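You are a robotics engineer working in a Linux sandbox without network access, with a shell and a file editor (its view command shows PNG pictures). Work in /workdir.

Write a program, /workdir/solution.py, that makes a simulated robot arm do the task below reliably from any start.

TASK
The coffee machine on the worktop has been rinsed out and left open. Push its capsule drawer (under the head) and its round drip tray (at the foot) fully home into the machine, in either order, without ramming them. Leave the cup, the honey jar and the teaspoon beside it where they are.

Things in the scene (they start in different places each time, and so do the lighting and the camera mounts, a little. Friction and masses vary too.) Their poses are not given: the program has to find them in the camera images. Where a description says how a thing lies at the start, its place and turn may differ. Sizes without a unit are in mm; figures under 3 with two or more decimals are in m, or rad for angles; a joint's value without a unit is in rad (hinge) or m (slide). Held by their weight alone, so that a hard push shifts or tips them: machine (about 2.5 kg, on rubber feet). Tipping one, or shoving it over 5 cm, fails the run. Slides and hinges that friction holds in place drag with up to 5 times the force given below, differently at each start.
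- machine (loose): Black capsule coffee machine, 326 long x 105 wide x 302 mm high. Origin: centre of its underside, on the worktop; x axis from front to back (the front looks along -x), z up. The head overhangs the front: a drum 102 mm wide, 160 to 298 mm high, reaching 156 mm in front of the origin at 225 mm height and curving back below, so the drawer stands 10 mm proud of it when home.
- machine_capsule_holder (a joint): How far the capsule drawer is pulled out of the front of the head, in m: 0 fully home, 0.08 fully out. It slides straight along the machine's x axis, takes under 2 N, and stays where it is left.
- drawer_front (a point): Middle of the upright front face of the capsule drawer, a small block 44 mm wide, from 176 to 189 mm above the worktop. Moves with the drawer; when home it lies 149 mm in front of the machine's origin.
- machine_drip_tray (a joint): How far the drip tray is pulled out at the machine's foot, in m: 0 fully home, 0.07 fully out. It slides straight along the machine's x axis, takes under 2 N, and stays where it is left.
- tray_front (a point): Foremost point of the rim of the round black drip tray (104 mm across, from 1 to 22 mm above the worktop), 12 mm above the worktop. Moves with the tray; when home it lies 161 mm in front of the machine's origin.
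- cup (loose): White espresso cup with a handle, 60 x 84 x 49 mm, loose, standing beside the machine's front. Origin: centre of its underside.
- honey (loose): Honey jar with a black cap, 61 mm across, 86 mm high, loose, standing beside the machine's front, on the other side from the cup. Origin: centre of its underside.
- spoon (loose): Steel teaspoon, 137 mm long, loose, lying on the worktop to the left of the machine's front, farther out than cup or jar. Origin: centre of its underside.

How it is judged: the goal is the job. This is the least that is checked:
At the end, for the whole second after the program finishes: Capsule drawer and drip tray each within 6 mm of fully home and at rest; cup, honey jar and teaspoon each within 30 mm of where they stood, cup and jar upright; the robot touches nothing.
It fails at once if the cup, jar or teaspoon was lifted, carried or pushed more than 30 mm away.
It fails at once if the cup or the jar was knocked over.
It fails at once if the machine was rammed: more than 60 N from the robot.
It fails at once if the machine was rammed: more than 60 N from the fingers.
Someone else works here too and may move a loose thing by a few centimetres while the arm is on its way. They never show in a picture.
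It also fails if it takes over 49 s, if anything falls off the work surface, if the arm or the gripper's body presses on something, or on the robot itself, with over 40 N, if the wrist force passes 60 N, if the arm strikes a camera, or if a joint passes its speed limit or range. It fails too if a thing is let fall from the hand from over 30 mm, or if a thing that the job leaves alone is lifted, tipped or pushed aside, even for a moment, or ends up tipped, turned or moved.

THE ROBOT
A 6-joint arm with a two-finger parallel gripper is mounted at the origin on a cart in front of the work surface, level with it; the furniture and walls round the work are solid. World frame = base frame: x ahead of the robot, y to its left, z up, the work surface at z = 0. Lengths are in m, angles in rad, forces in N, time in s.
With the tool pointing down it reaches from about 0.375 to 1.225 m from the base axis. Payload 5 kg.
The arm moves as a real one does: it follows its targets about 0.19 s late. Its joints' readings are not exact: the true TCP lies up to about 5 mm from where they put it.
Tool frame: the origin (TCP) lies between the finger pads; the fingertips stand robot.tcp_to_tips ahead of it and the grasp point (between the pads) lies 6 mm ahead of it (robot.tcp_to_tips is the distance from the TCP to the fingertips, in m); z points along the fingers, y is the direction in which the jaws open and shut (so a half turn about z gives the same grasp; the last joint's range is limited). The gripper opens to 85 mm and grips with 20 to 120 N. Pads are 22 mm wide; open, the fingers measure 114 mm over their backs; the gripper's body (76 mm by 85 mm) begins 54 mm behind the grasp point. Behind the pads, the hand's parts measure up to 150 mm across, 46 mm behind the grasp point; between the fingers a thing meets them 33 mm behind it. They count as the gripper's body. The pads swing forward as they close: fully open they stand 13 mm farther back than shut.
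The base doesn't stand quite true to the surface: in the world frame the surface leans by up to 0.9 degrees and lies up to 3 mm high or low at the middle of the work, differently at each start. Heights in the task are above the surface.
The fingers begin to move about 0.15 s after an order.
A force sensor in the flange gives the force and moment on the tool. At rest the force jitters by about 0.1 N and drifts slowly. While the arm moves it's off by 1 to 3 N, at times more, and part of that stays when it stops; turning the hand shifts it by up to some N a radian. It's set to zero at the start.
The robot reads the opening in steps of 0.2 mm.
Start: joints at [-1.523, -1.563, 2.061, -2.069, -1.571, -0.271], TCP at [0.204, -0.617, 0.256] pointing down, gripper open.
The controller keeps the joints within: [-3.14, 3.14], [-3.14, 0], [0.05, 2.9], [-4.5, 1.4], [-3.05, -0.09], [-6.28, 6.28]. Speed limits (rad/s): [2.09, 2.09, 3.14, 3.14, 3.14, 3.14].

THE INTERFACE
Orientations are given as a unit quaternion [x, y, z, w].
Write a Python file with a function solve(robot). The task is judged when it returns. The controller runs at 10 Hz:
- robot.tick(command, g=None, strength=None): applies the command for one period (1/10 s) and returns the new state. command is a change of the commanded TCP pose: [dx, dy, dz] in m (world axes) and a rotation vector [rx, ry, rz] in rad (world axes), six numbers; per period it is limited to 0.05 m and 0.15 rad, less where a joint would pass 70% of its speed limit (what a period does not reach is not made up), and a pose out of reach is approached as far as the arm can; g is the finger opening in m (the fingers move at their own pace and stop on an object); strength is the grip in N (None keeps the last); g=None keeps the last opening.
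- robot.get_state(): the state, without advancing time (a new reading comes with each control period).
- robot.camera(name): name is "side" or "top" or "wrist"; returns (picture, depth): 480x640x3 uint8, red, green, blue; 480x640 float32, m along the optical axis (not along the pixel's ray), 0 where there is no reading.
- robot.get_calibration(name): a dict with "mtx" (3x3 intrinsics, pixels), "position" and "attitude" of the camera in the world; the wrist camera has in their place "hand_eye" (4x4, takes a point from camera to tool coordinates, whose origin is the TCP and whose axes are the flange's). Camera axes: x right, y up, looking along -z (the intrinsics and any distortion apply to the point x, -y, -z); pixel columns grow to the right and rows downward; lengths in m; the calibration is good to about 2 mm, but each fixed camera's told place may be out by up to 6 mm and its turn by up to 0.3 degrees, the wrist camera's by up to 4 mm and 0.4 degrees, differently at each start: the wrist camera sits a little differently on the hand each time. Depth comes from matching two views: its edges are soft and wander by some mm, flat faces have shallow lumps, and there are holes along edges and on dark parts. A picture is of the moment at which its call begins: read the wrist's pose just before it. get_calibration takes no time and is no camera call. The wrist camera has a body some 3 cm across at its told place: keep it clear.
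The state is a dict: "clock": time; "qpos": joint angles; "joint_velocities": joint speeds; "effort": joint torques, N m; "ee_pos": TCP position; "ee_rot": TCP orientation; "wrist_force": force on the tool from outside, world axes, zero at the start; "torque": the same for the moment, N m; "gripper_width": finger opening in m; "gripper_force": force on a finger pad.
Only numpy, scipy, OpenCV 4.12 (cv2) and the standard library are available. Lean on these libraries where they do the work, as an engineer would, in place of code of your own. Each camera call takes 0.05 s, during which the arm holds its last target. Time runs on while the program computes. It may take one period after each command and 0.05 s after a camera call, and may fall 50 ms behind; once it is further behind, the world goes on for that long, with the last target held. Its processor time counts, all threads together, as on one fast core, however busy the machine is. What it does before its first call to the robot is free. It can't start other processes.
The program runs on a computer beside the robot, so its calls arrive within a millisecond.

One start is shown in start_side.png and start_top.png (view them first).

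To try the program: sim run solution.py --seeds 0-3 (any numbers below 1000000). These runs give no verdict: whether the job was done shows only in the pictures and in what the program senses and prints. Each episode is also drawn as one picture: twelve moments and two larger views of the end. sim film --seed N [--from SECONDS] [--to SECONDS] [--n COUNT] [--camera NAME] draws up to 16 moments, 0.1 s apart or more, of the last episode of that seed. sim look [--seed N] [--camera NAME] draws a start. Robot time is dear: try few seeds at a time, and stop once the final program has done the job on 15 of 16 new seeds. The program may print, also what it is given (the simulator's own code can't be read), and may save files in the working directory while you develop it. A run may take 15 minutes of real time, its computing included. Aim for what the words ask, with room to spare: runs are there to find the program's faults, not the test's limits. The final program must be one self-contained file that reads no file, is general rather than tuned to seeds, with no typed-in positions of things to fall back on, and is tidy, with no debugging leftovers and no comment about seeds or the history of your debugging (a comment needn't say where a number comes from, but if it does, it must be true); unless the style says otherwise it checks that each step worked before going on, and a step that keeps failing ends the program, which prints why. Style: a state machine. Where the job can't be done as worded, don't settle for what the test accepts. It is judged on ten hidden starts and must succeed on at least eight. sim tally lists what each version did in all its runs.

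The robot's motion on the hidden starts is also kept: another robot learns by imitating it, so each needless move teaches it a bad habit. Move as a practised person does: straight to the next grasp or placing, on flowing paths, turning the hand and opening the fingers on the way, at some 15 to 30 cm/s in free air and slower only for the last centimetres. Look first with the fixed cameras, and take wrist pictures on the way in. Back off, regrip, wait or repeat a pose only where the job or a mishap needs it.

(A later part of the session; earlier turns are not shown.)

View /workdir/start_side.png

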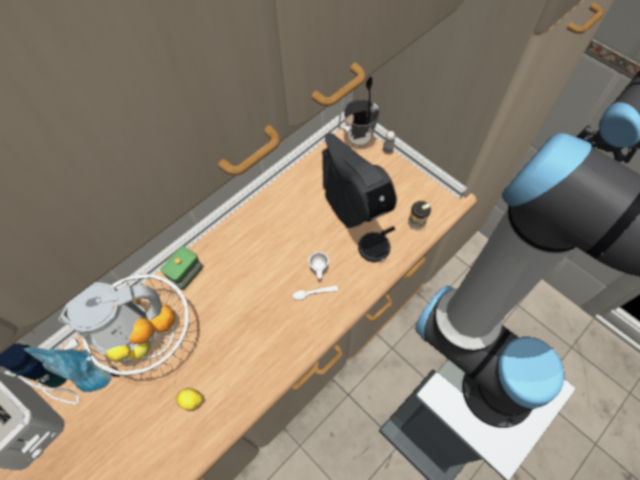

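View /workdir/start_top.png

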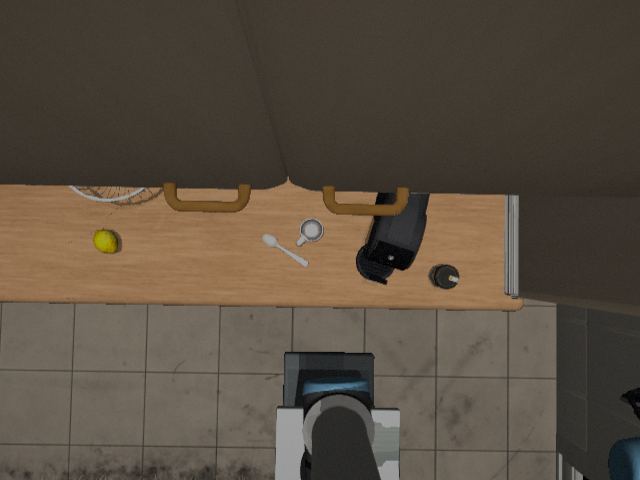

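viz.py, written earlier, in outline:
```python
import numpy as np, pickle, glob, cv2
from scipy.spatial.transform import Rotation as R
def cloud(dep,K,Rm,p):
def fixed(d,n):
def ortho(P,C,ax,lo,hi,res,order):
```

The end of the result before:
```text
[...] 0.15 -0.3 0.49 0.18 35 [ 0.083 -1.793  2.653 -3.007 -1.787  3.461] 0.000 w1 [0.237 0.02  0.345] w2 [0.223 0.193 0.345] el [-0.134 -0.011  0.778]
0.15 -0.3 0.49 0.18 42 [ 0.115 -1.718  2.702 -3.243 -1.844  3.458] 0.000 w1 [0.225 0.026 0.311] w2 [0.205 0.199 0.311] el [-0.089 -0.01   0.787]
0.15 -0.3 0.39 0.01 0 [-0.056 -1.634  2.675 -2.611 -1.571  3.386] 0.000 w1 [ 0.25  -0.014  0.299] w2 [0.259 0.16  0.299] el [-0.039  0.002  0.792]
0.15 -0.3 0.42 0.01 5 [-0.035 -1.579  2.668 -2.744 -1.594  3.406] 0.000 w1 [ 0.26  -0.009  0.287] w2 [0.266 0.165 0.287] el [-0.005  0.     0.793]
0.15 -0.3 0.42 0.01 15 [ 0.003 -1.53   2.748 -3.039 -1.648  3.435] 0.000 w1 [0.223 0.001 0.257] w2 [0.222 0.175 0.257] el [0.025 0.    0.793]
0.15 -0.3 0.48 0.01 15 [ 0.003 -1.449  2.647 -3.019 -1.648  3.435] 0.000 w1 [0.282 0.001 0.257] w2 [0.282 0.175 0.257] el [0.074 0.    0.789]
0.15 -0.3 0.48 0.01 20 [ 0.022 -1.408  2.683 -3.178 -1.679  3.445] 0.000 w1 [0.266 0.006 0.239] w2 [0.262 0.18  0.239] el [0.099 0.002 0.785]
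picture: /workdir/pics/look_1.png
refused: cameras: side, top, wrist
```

```bash
cd /workdir; cat > survey.py <<'E'
import numpy as np, pickle, os, cv2
from scipy.spatial.transform import Rotation as R, Slerp
def cloud(dep,K,Rm,p):
    v,u=np.mgrid[:480,:640]
    c=np.stack([(u-K[0,2])/K[0,0]*dep,-(v-K[1,2])/K[1,1]*dep,-dep],-1)
    return c@Rm.T+p
def ori(yaw,tilt): return R.from_euler('z',yaw)*R.from_euler('y',np.pi-tilt)
def solve(robot):
    d={'shots':[]}
    for n in ('side','top'):
        d[n]=robot.camera(n)
    for n in ('side','top','wrist'): d[n+'_cal']=robot.get_calibration(n)
    c=d['side_cal'];P=cloud(d['side'][1],c['mtx'],R.from_quat(c['attitude']).as_matrix(),c['position'])
    m=(d['side'][1]>0)&(P[...,2]>.24)&(P[...,2]<.32)&(P[...,0]>.42)&(P[...,0]<.9)&(abs(P[...,1]+.02)<.36)
    n,l,st,_=cv2.connectedComponentsWithStats(m.astype(np.uint8));Q=P[l==1+st[1:,4].argmax()][:,:2]
    mu=Q.mean(0);ax=np.linalg.svd(Q-mu,full_matrices=False)[2][0];ax*=np.sign(ax[0]);yaw=np.arctan2(ax[1],ax[0])
    f=mu+ax*np.percentile((Q-mu)@ax,.5);print(f,yaw);d['f']=f;d['yaw']=yaw
    s=robot.get_state();cur=[s['ee_pos'].copy(),R.from_quat(s['ee_rot'])]
    def shot():
        s=robot.get_state();d['shots'].append((s,robot.camera('wrist')))
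    def go(back,z,tilt,n,shots=()):
        r=ori(yaw,np.radians(tilt));M=r.as_matrix();p=np.r_[f-ax*back,z]-.025*M[:,2]+.011*M[:,0]
        p0,r0=cur;sl=Slerp([0,1],R.concatenate([r0,r]))
        for i in range(1,n+1):
            t=i/n;t=t*t*(3-2*t);pp=p0+(p-p0)*t;rr=sl(t)
            robot.tick(np.r_[pp-cur[0],(rr*cur[1].inv()).as_rotvec()],g=0.,strength=40);cur[:]=pp,rr
            if i in shots: shot()
        for i in range(5): s=robot.tick(np.zeros(6))
        print(s['clock'],s['ee_pos']-p,(R.from_quat(s['ee_rot'])*r.inv()).as_rotvec(),s['qpos'].round(2),s['wrist_force']);shot()
    go(.11,.27,18,32,(22,25,28,31))
    d['side2']=robot.camera('side')
    go(.10,.185,20,10)
    go(.10,.185,28,6)
    pickle.dump(d,open('/workdir/data/s_%.3f_%.3f.pkl'%tuple(f),'wb'))
E
sim run survey.py --seeds 0-2; ls data pics
```

```text
seed 0: ran (8.1 s)
  peaks (forces smoothed over 0.04 s; joint_speed as a share of its limit): {'wrist_N': 1.27, 'joint_speed': 0.42}
  printed:
    [ 0.48254852 -0.06881136] -0.20464585190532936
    4.0 [-1.37964415e-05 -3.24818692e-05 -7.05766357e-06] [-1.61949697e-05  1.57061159e-05  1.96614030e-04] [-0.77 -2.43  2.55 -1.96 -1.4   2.6 ] [  3.0637154  -11.32477045   1.1347933 ]
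    5.6 [-1.37789581e-05  5.92049321e-06  6.47701321e-05] [4.01276788e-05 5.79868110e-05 2.28443878e-06] [-0.77 -2.36  2.71 -2.22 -1.39  2.61] [  3.34551754 -11.63453771   1.82395258]
    6.75 [-6.02644213e-06 -6.43640754e-06  5.23769962e-06] [ 6.12700914e-05  2.96070056e-04 -3.62112984e-05] [-0.88 -2.5   2.78 -2.25 -1.27  2.53] [  3.741184   -10.6480468    3.49607789]
seed 1: ran (8.1 s)
  peaks (forces smoothed over 0.04 s; joint_speed as a share of its limit): {'wrist_N': 1.57, 'joint_speed': 0.58}
  printed:
    [0.59251324 0.11736409] -0.09242706154363901
    4.0 [-2.26714257e-05 -5.07775674e-05  1.38258571e-05] [-2.80546822e-05 -8.57495900e-06  1.85109225e-04] [-0.1  -2.03  2.43 -2.29 -1.57  3.13] [-8.23564769  3.55417714 -2.06901698]
    5.6 [-1.03705372e-05 -1.58580606e-06  6.49161731e-05] [4.29940732e-06 7.47700427e-05 2.52907247e-08] [-0.1  -1.9   2.55 -2.58 -1.57  3.14] [-8.44903421  3.16043084 -1.11611832]
    6.75 [ 7.53369536e-07  1.51834320e-06 -9.30487224e-06] [2.62542050e-05 3.41417111e-04 7.21077319e-06] [-0.1  -1.9   2.63 -2.79 -1.57  3.14] [-7.87546778  3.46519477 -2.20390887]
seed 2: ran (8.1 s)
  peaks (forces smoothed over 0.04 s; joint_speed as a share of its limit): {'wrist_N': 1.31, 'joint_speed': 0.42}
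  printed:
    [ 0.56961087 -0.00190695] 0.10804329284123193
    4.0 [-1.58289994e-05 -3.46680797e-05 -7.89666556e-06] [-8.15831227e-06  8.26036813e-06  1.79190988e-04] [-0.57 -2.16  2.48 -2.13 -1.38  2.49] [-2.85694753 -0.94621141  0.33087175]
    5.6 [-9.90876005e-06 -4.78624870e-07  6.25187193e-05] [1.88991611e-05 6.38152771e-05 1.11747980e-05] [-0.57 -2.05  2.61 -2.41 -1.35  2.49] [-3.20115903 -0.50750347  0.04472229]
    6.75 [-4.29956553e-07  1.50865583e-06 -6.82491400e-06] [-2.10862057e-05  3.14971158e-04 -2.14509223e-06] [-0.65 -2.1   2.69 -2.53 -1.24  2.45] [-2.78861988 -0.98478823 -0.70634464]
seed 0 drawn, picture: /workdir/pics/film_9_0.png
seed 1 drawn, picture: /workdir/pics/film_9_1.png
seed 2 drawn, picture: /workdir/pics/film_9_2.png
3 run
data:
g0_862.pkl
g1_863.pkl
g2_865.pkl
g3_864.pkl
g4_903.pkl
g5_900.pkl
s_0.483_-0.069.pkl
s_0.570_-0.002.pkl
s_0.593_0.117.pkl

pics:
film_9_0.png
film_9_1.png
film_9_2.png
look_1.png
```

```bash
cd /workdir; cat > v2.py <<'E'
from viz import *
def wc(d,s,dep):
    c=d['wrist_cal'];H=c['hand_eye'];M=R.from_quat(s['ee_rot']).as_matrix()
    return cloud(dep,c['mtx'],M@H[:3,:3],M@H[:3,3]+s['ee_pos'])
if __name__=='__main__':
  for k,f in enumerate(sorted(glob.glob('data/s_*.pkl'))):
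    d=pickle.load(open(f,'rb'));a=[]
    for s,(im,dep) in d['shots'][:6]:
        z=jet(wc(d,s,dep)[...,2],-.02,.33);z[dep==0]=0
        g=(255*(im[...,::-1]/255.)**.6).astype(np.uint8)
        a.append(np.hstack([g,z])[::-1,::-1])
    cv2.imwrite('w%d.png'%k,cv2.resize(np.vstack([np.hstack(a[i:i+2]) for i in (0,2,4)]),None,fx=.75,fy=.75,interpolation=cv2.INTER_AREA))
E
python3 v2.py
```

View /workdir/w0.png

View /workdir/pics/film_9_0.png

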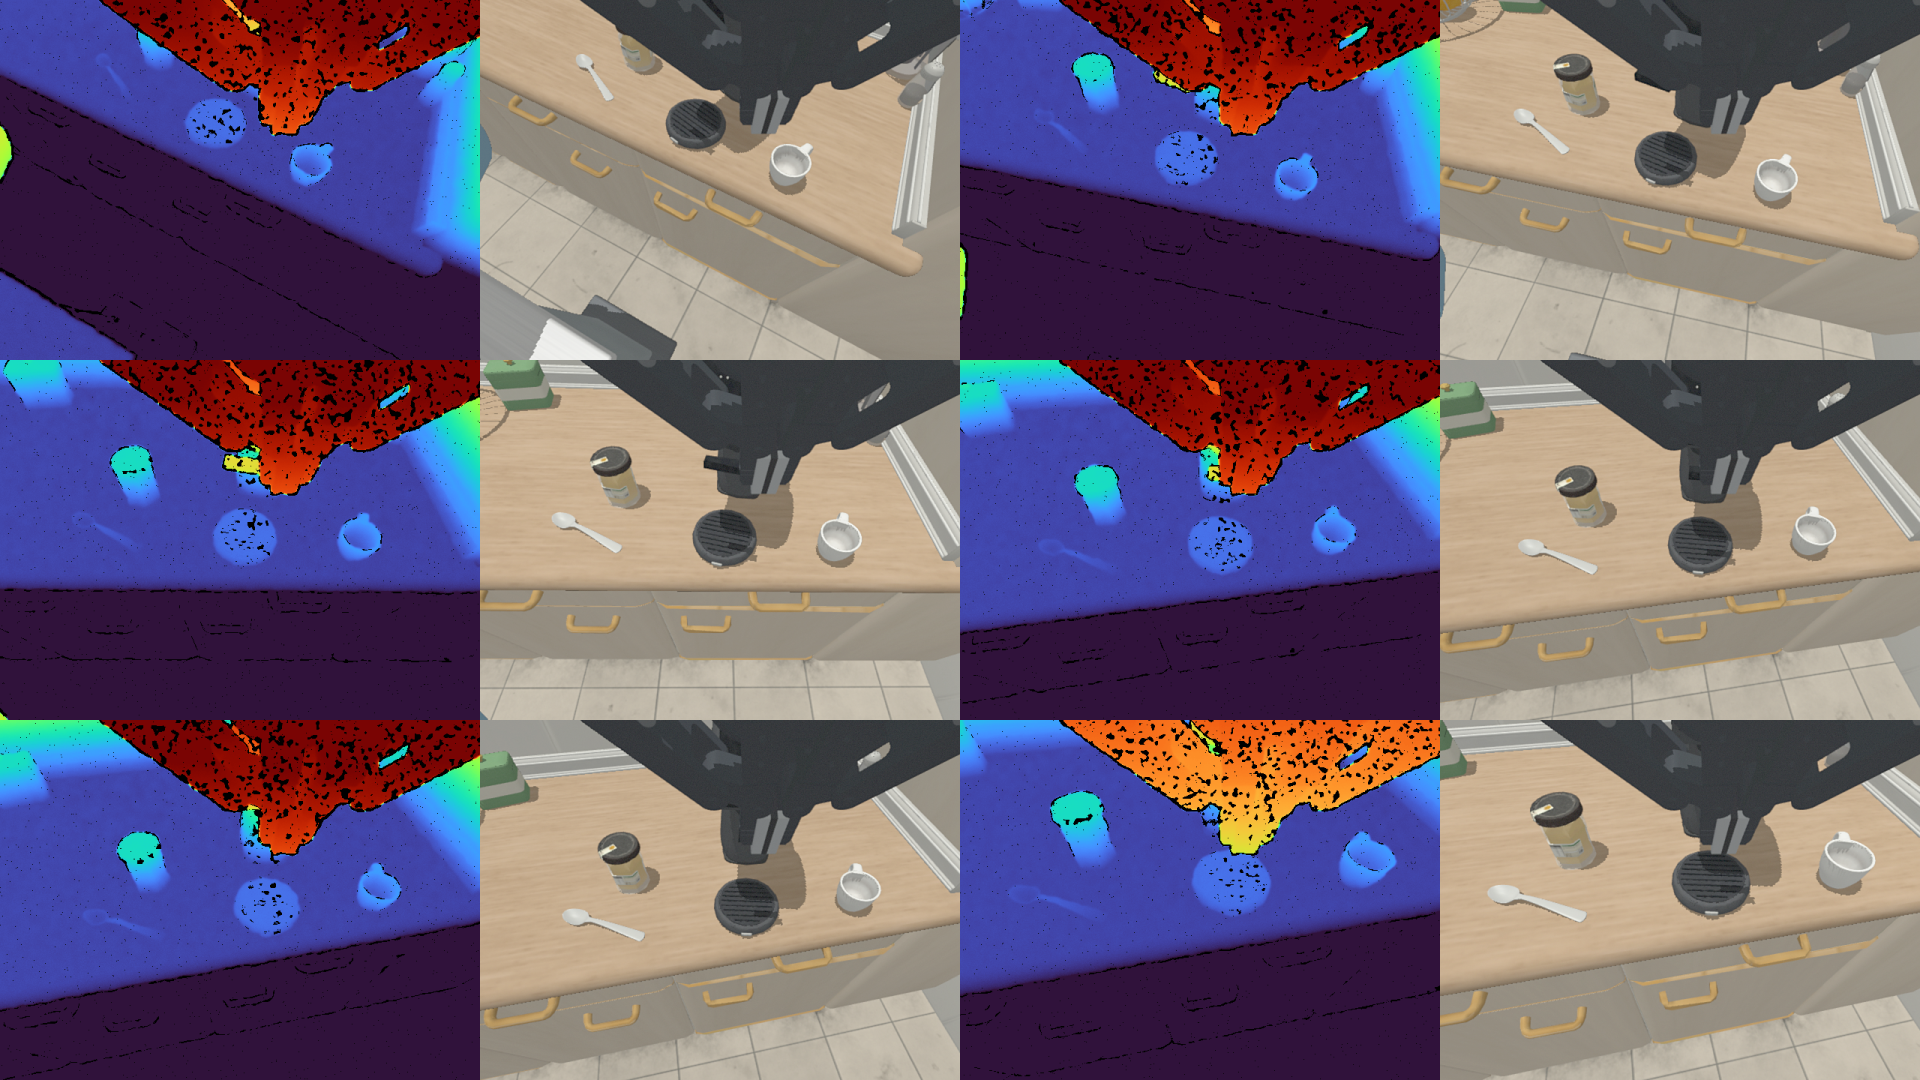

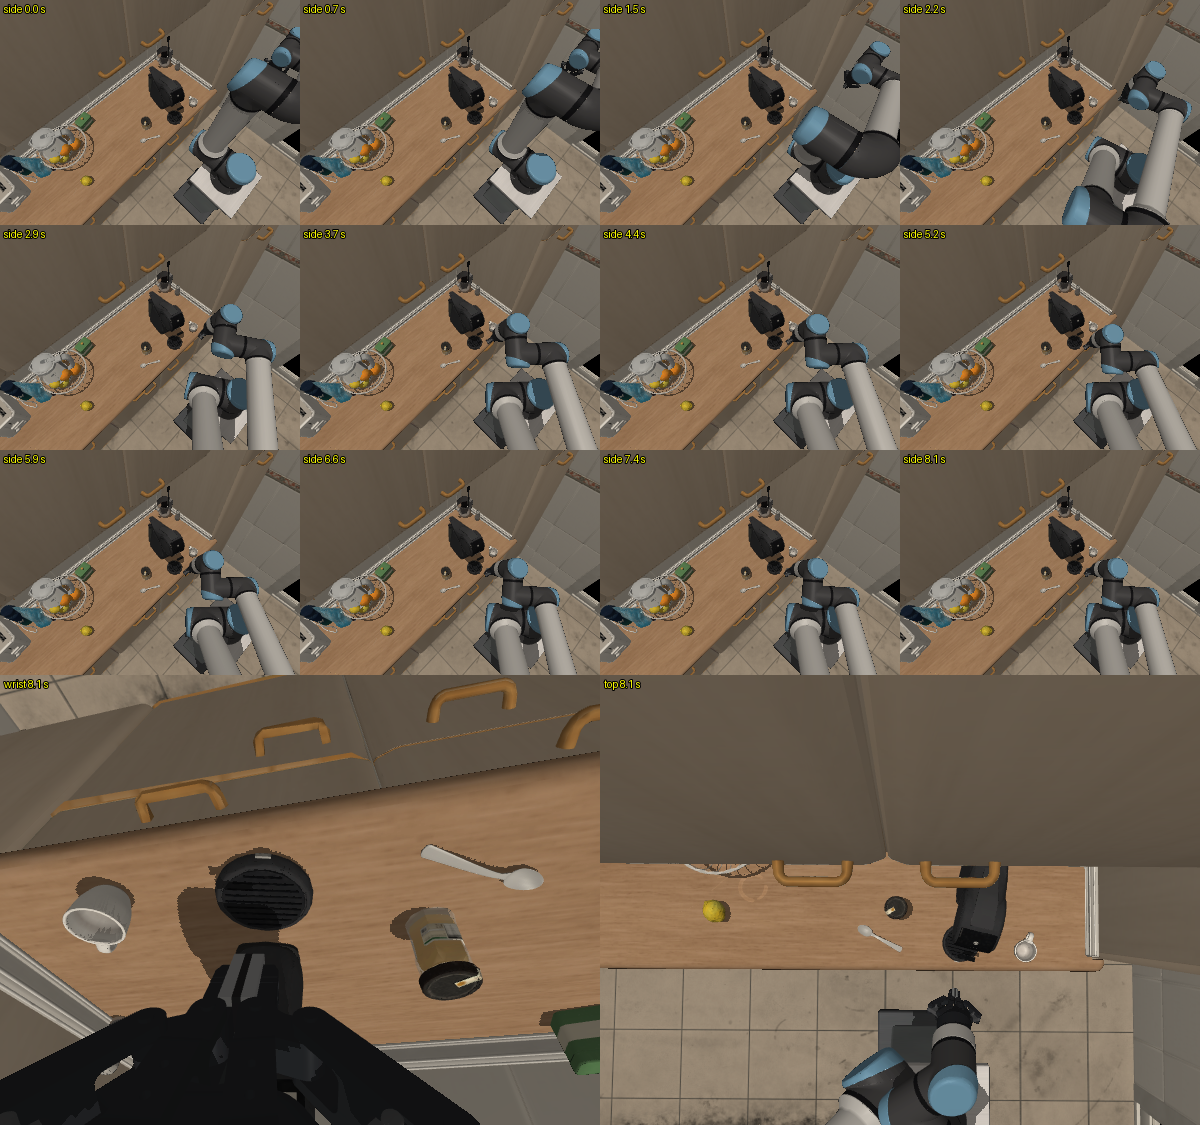

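```bash
cd /workdir; cat > v3.py <<'E'
from v2 import *
rows=[]
for k,f in enumerate(sorted(glob.glob('data/s_*.pkl'))):
    d=pickle.load(open(f,'rb'));yaw=d['yaw'];M=R.from_euler('z',yaw).as_matrix()
    def loc(P): 
        Q=(P-np.r_[d['f'],0])@M; return Q[(abs(Q[:,1])<.1)&(Q[:,0]>-.12)&(Q[:,0]<.36)&(Q[:,2]<.33)&(Q[:,2]>-.02)]
    S=loc(fixed(d,'side')[d['side'][1]>0]);T=loc(fixed(d,'top')[d['top'][1]>0])
    d['side']=d['side2'];S2=loc(fixed(d,'side')[d['side'][1]>0])
    W=np.vstack([loc(wc(d,s,dep)[dep>.2]) for s,(im,dep) in d['shots'][2:5]])
    P=np.vstack([W,S,T]);C=np.vstack([np.tile(c,(len(x),1)) for x,c in ((W,(0,255,255)),(S,(0,255,0)),(T,(255,255,255)))]).astype(np.uint8)
    m=abs(P[:,1])<.035
    a=ortho(P[m],C[m],(0,2),(-.12,-.02),(.36,.33),.001,np.arange(m.sum()))
    b=ortho(S,jet(S[:,2],0,.32),(0,1),(-.12,-.175),(.36,.175),.001,S[:,2])
    b2=ortho(S2,jet(S2[:,2],0,.32),(0,1),(-.12,-.175),(.36,.175),.001,S2[:,2])
    c=ortho(S,jet(S[:,1],.02,.08),(0,2),(-.12,-.02),(.36,.33),.001,S[:,1])
    rows.append(np.hstack([x[:349,:479] for x in (a,b,b2,c)]))
cv2.imwrite('a.png',np.vstack(rows))
s,(im,dep)=d['shots'][5]
g=(255*(im[...,::-1]/255.)**.5).astype(np.uint8)[::-1,::-1]
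z=jet(wc(d,s,dep)[...,2],-.01,.04);z[dep==0]=0
cv2.imwrite('b.png',cv2.resize(np.hstack([g[60:330,220:480],z[::-1,::-1][60:330,220:480]]),None,fx=3,fy=3))
E
python3 v3.py
```

View /workdir/a.png

View /workdir/b.png

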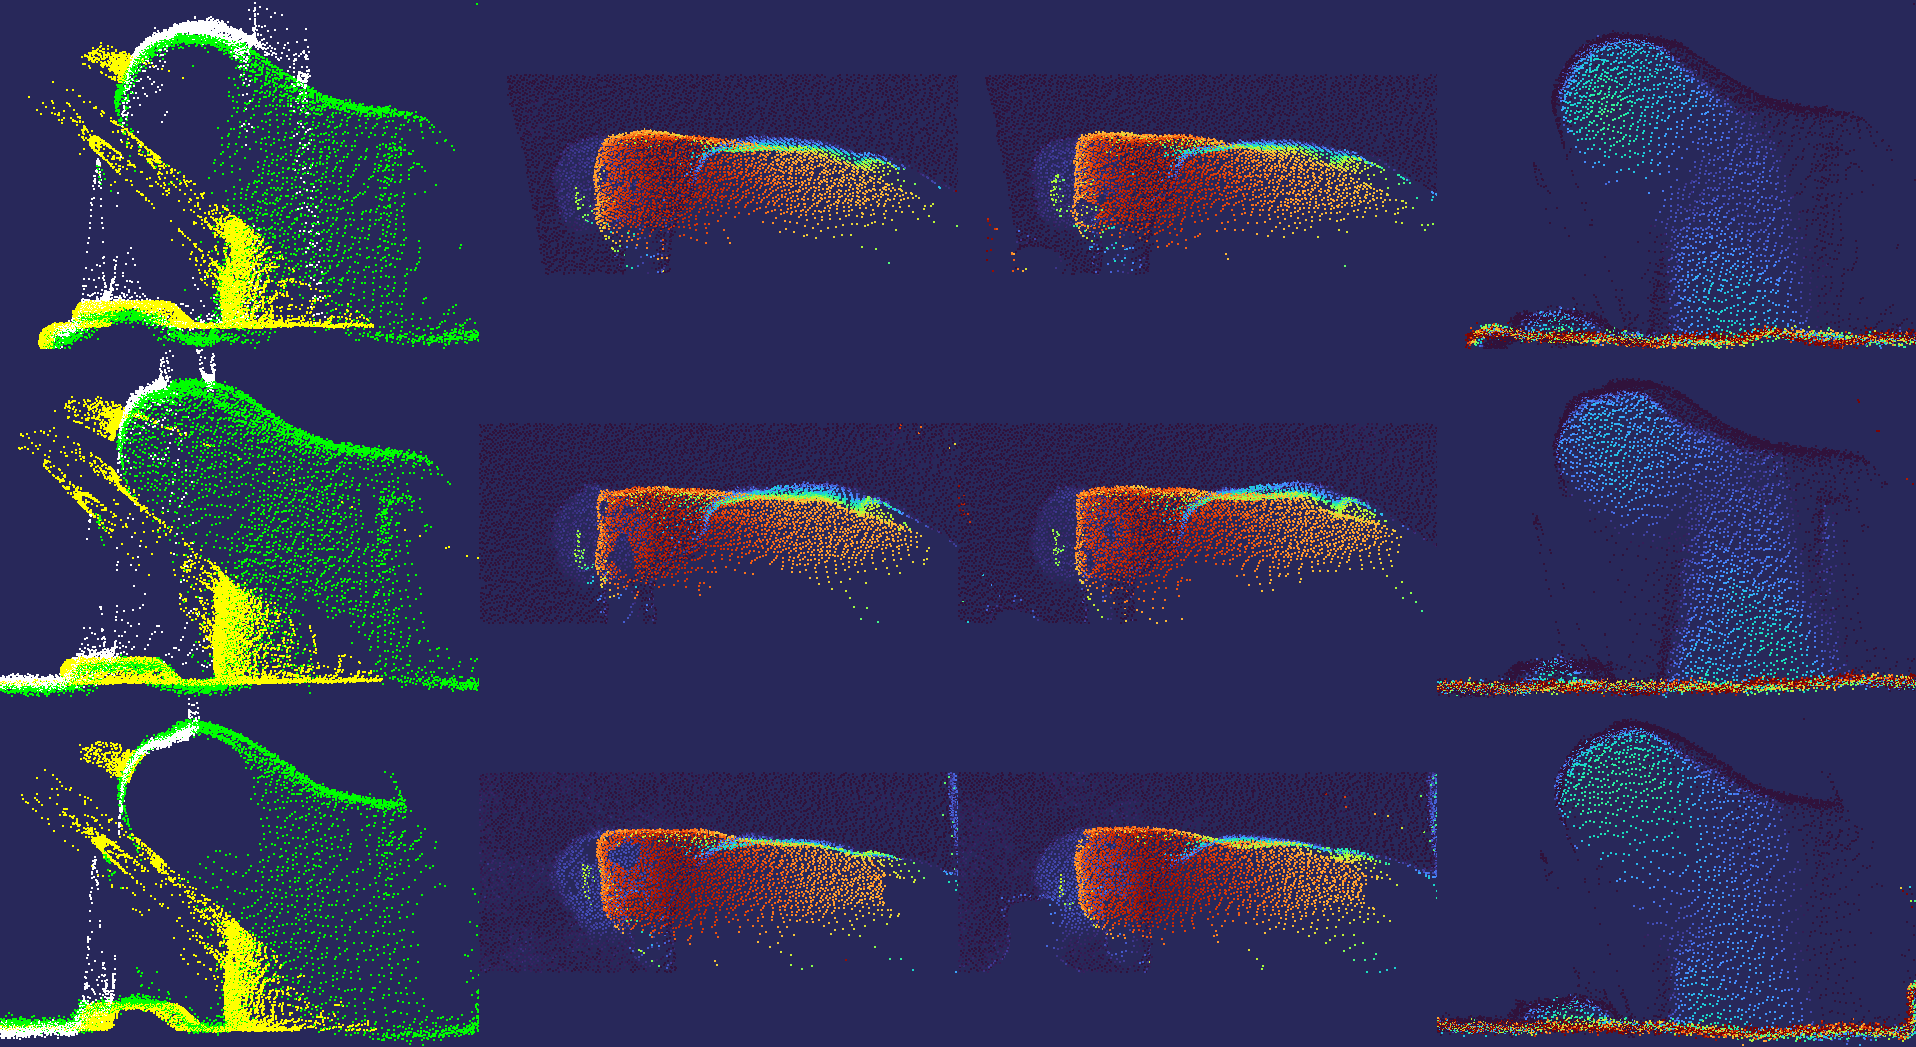

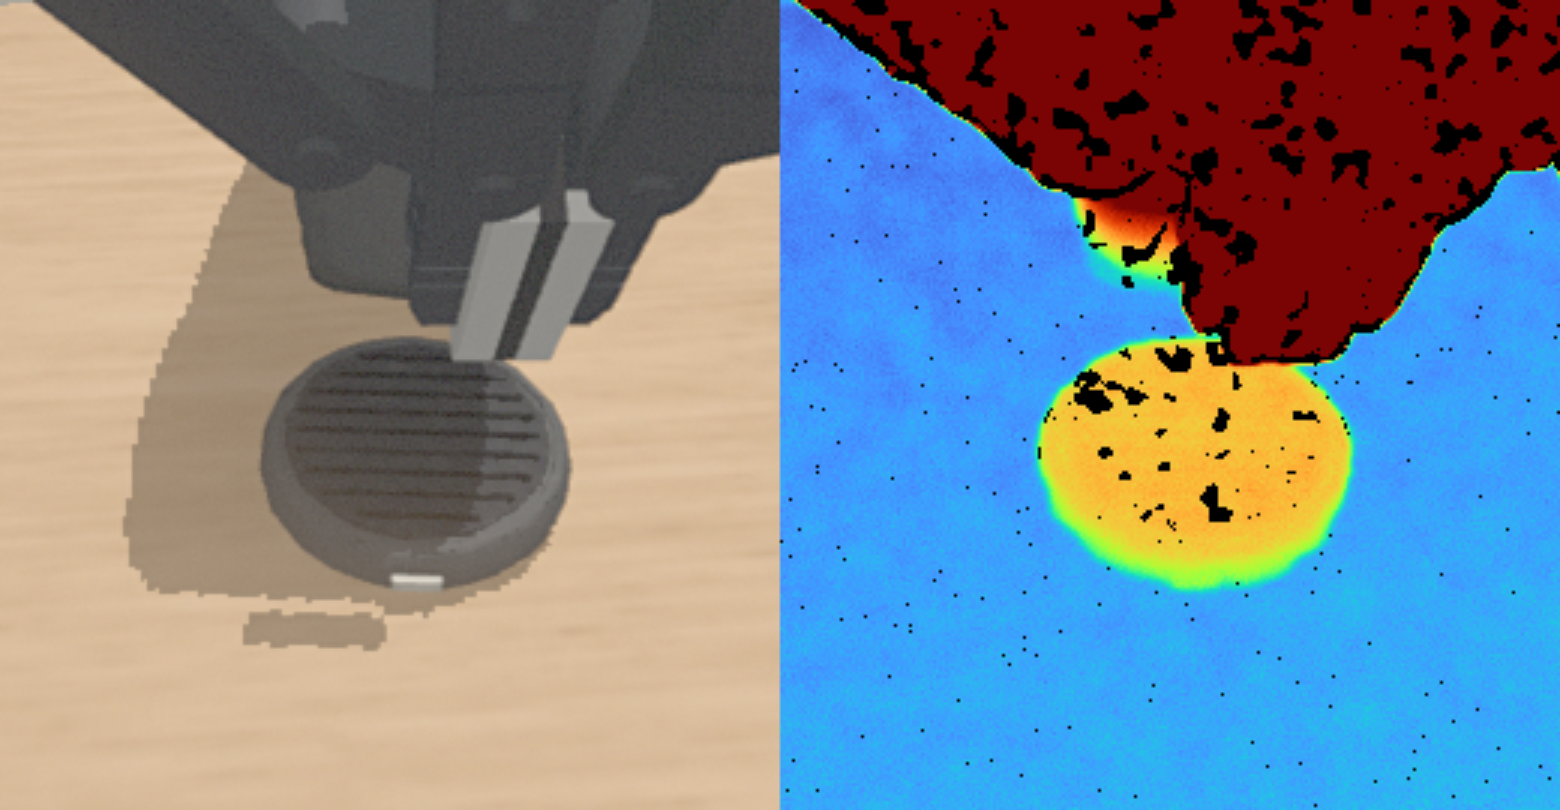

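```bash
cd /workdir; sed -i 's/g=0.,strength=40/g=None/; s/go(.11,.27,18,32,(22,25,28,31))/go(.10,.29,22,32,(22,25,28))/; s/go(.10,.185,20,10)/go(.10,.24,22,6)/; s/go(.10,.185,28,6)/go(.10,.185,22,6)/; s#data/s_#data/o_#' survey.py; sim run survey.py --seeds 3-5; sed -i 's#data/s_#data/o_#' v2.py v3.py; python3 v2.py; sed -i "s/d\['shots'\]\[2:5\]/d['shots'][3:6]/; s/dep>.2/dep>.16/" v3.py; python3 v3.py
```

View /workdir/w0.png

View /workdir/a.png

```text
seed 3: ran (7.65 s)
  peaks (forces smoothed over 0.04 s; joint_speed as a share of its limit): {'wrist_N': 1.55, 'joint_speed': 0.58}
  printed:
    [0.55426876 0.06407467] -0.2223168623085296
    3.95 [-2.52879540e-05 -6.25110424e-05 -1.04865557e-05] [-3.17590237e-05  5.43815232e-05  2.70464208e-04] [-0.19 -2.16  2.48 -2.28 -1.58  3.17] [-0.87411847 -2.62068018 -0.84488631]
    5.15 [-5.26682631e-06  1.71251974e-06  8.76090930e-05] [8.18879264e-06 4.44373399e-05 3.72753611e-06] [-0.19 -2.1   2.55 -2.41 -1.58  3.17] [-0.67939224 -2.49678488 -0.71687402]
    6.3 [-6.21852111e-06  5.69812104e-07  9.40531182e-05] [ 1.36679577e-05  5.83447387e-05 -2.60500423e-06] [-0.19 -2.02  2.63 -2.57 -1.58  3.17] [-0.6662022  -2.39144696  0.43359574]
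seed 4: ran (7.65 s)
  peaks (forces smoothed over 0.04 s; joint_speed as a share of its limit): {'wrist_N': 1.55, 'joint_speed': 0.56}
  printed:
    [0.52149867 0.0786337 ] -0.16000290550604962
    3.95 [-2.53898930e-05 -6.64114403e-05 -2.86328295e-06] [-3.26688332e-05  5.40197408e-05  2.67584195e-04] [-0.21 -2.26  2.51 -2.21 -1.55  3.1 ] [ 2.05954163  6.02828365 -0.49571001]
    5.15 [-1.07275754e-05  5.10941011e-06  8.86318001e-05] [2.13646013e-05 5.06922359e-05 1.15975943e-05] [-0.21 -2.21  2.59 -2.34 -1.55  3.1 ] [ 2.26479327  6.56988383 -0.2860512 ]
    6.3 [-7.62735180e-06  1.35543388e-06  1.03303862e-04] [1.54935385e-05 5.15674562e-05 5.65444381e-06] [-0.21 -2.13  2.67 -2.5  -1.55  3.1 ] [ 2.57824335  5.51282654 -0.29234654]
seed 5: ran (7.65 s)
  peaks (forces smoothed over 0.04 s; joint_speed as a share of its limit): {'wrist_N': 1.62, 'joint_speed': 0.69}
  printed:
    [0.58863141 0.16815382] -0.3553074338107172
    3.95 [-0.00130829 -0.00466978 -0.00032526] [-0.00173278  0.00259776  0.01221924] [ 0.16 -1.93  2.36 -2.34 -1.75  3.62] [ 0.85942065 -3.9042107   0.57809581]
    5.15 [-0.00129059 -0.00459066 -0.00022585] [-0.00169575  0.00257943  0.01194401] [ 0.16 -1.87  2.43 -2.46 -1.75  3.62] [ 1.39245046 -2.19365484  1.57857547]
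    6.3 [-0.00129074 -0.00459001 -0.00022343] [-0.00169521  0.00259937  0.01194405] [ 0.16 -1.79  2.49 -2.61 -1.75  3.62] [ 1.78295113 -3.25251059  0.81586065]
seed 3 drawn, picture: /workdir/pics/film_12_3.png
seed 4 drawn, picture: /workdir/pics/film_12_4.png
seed 5 drawn, picture: /workdir/pics/film_12_5.png
3 run
```

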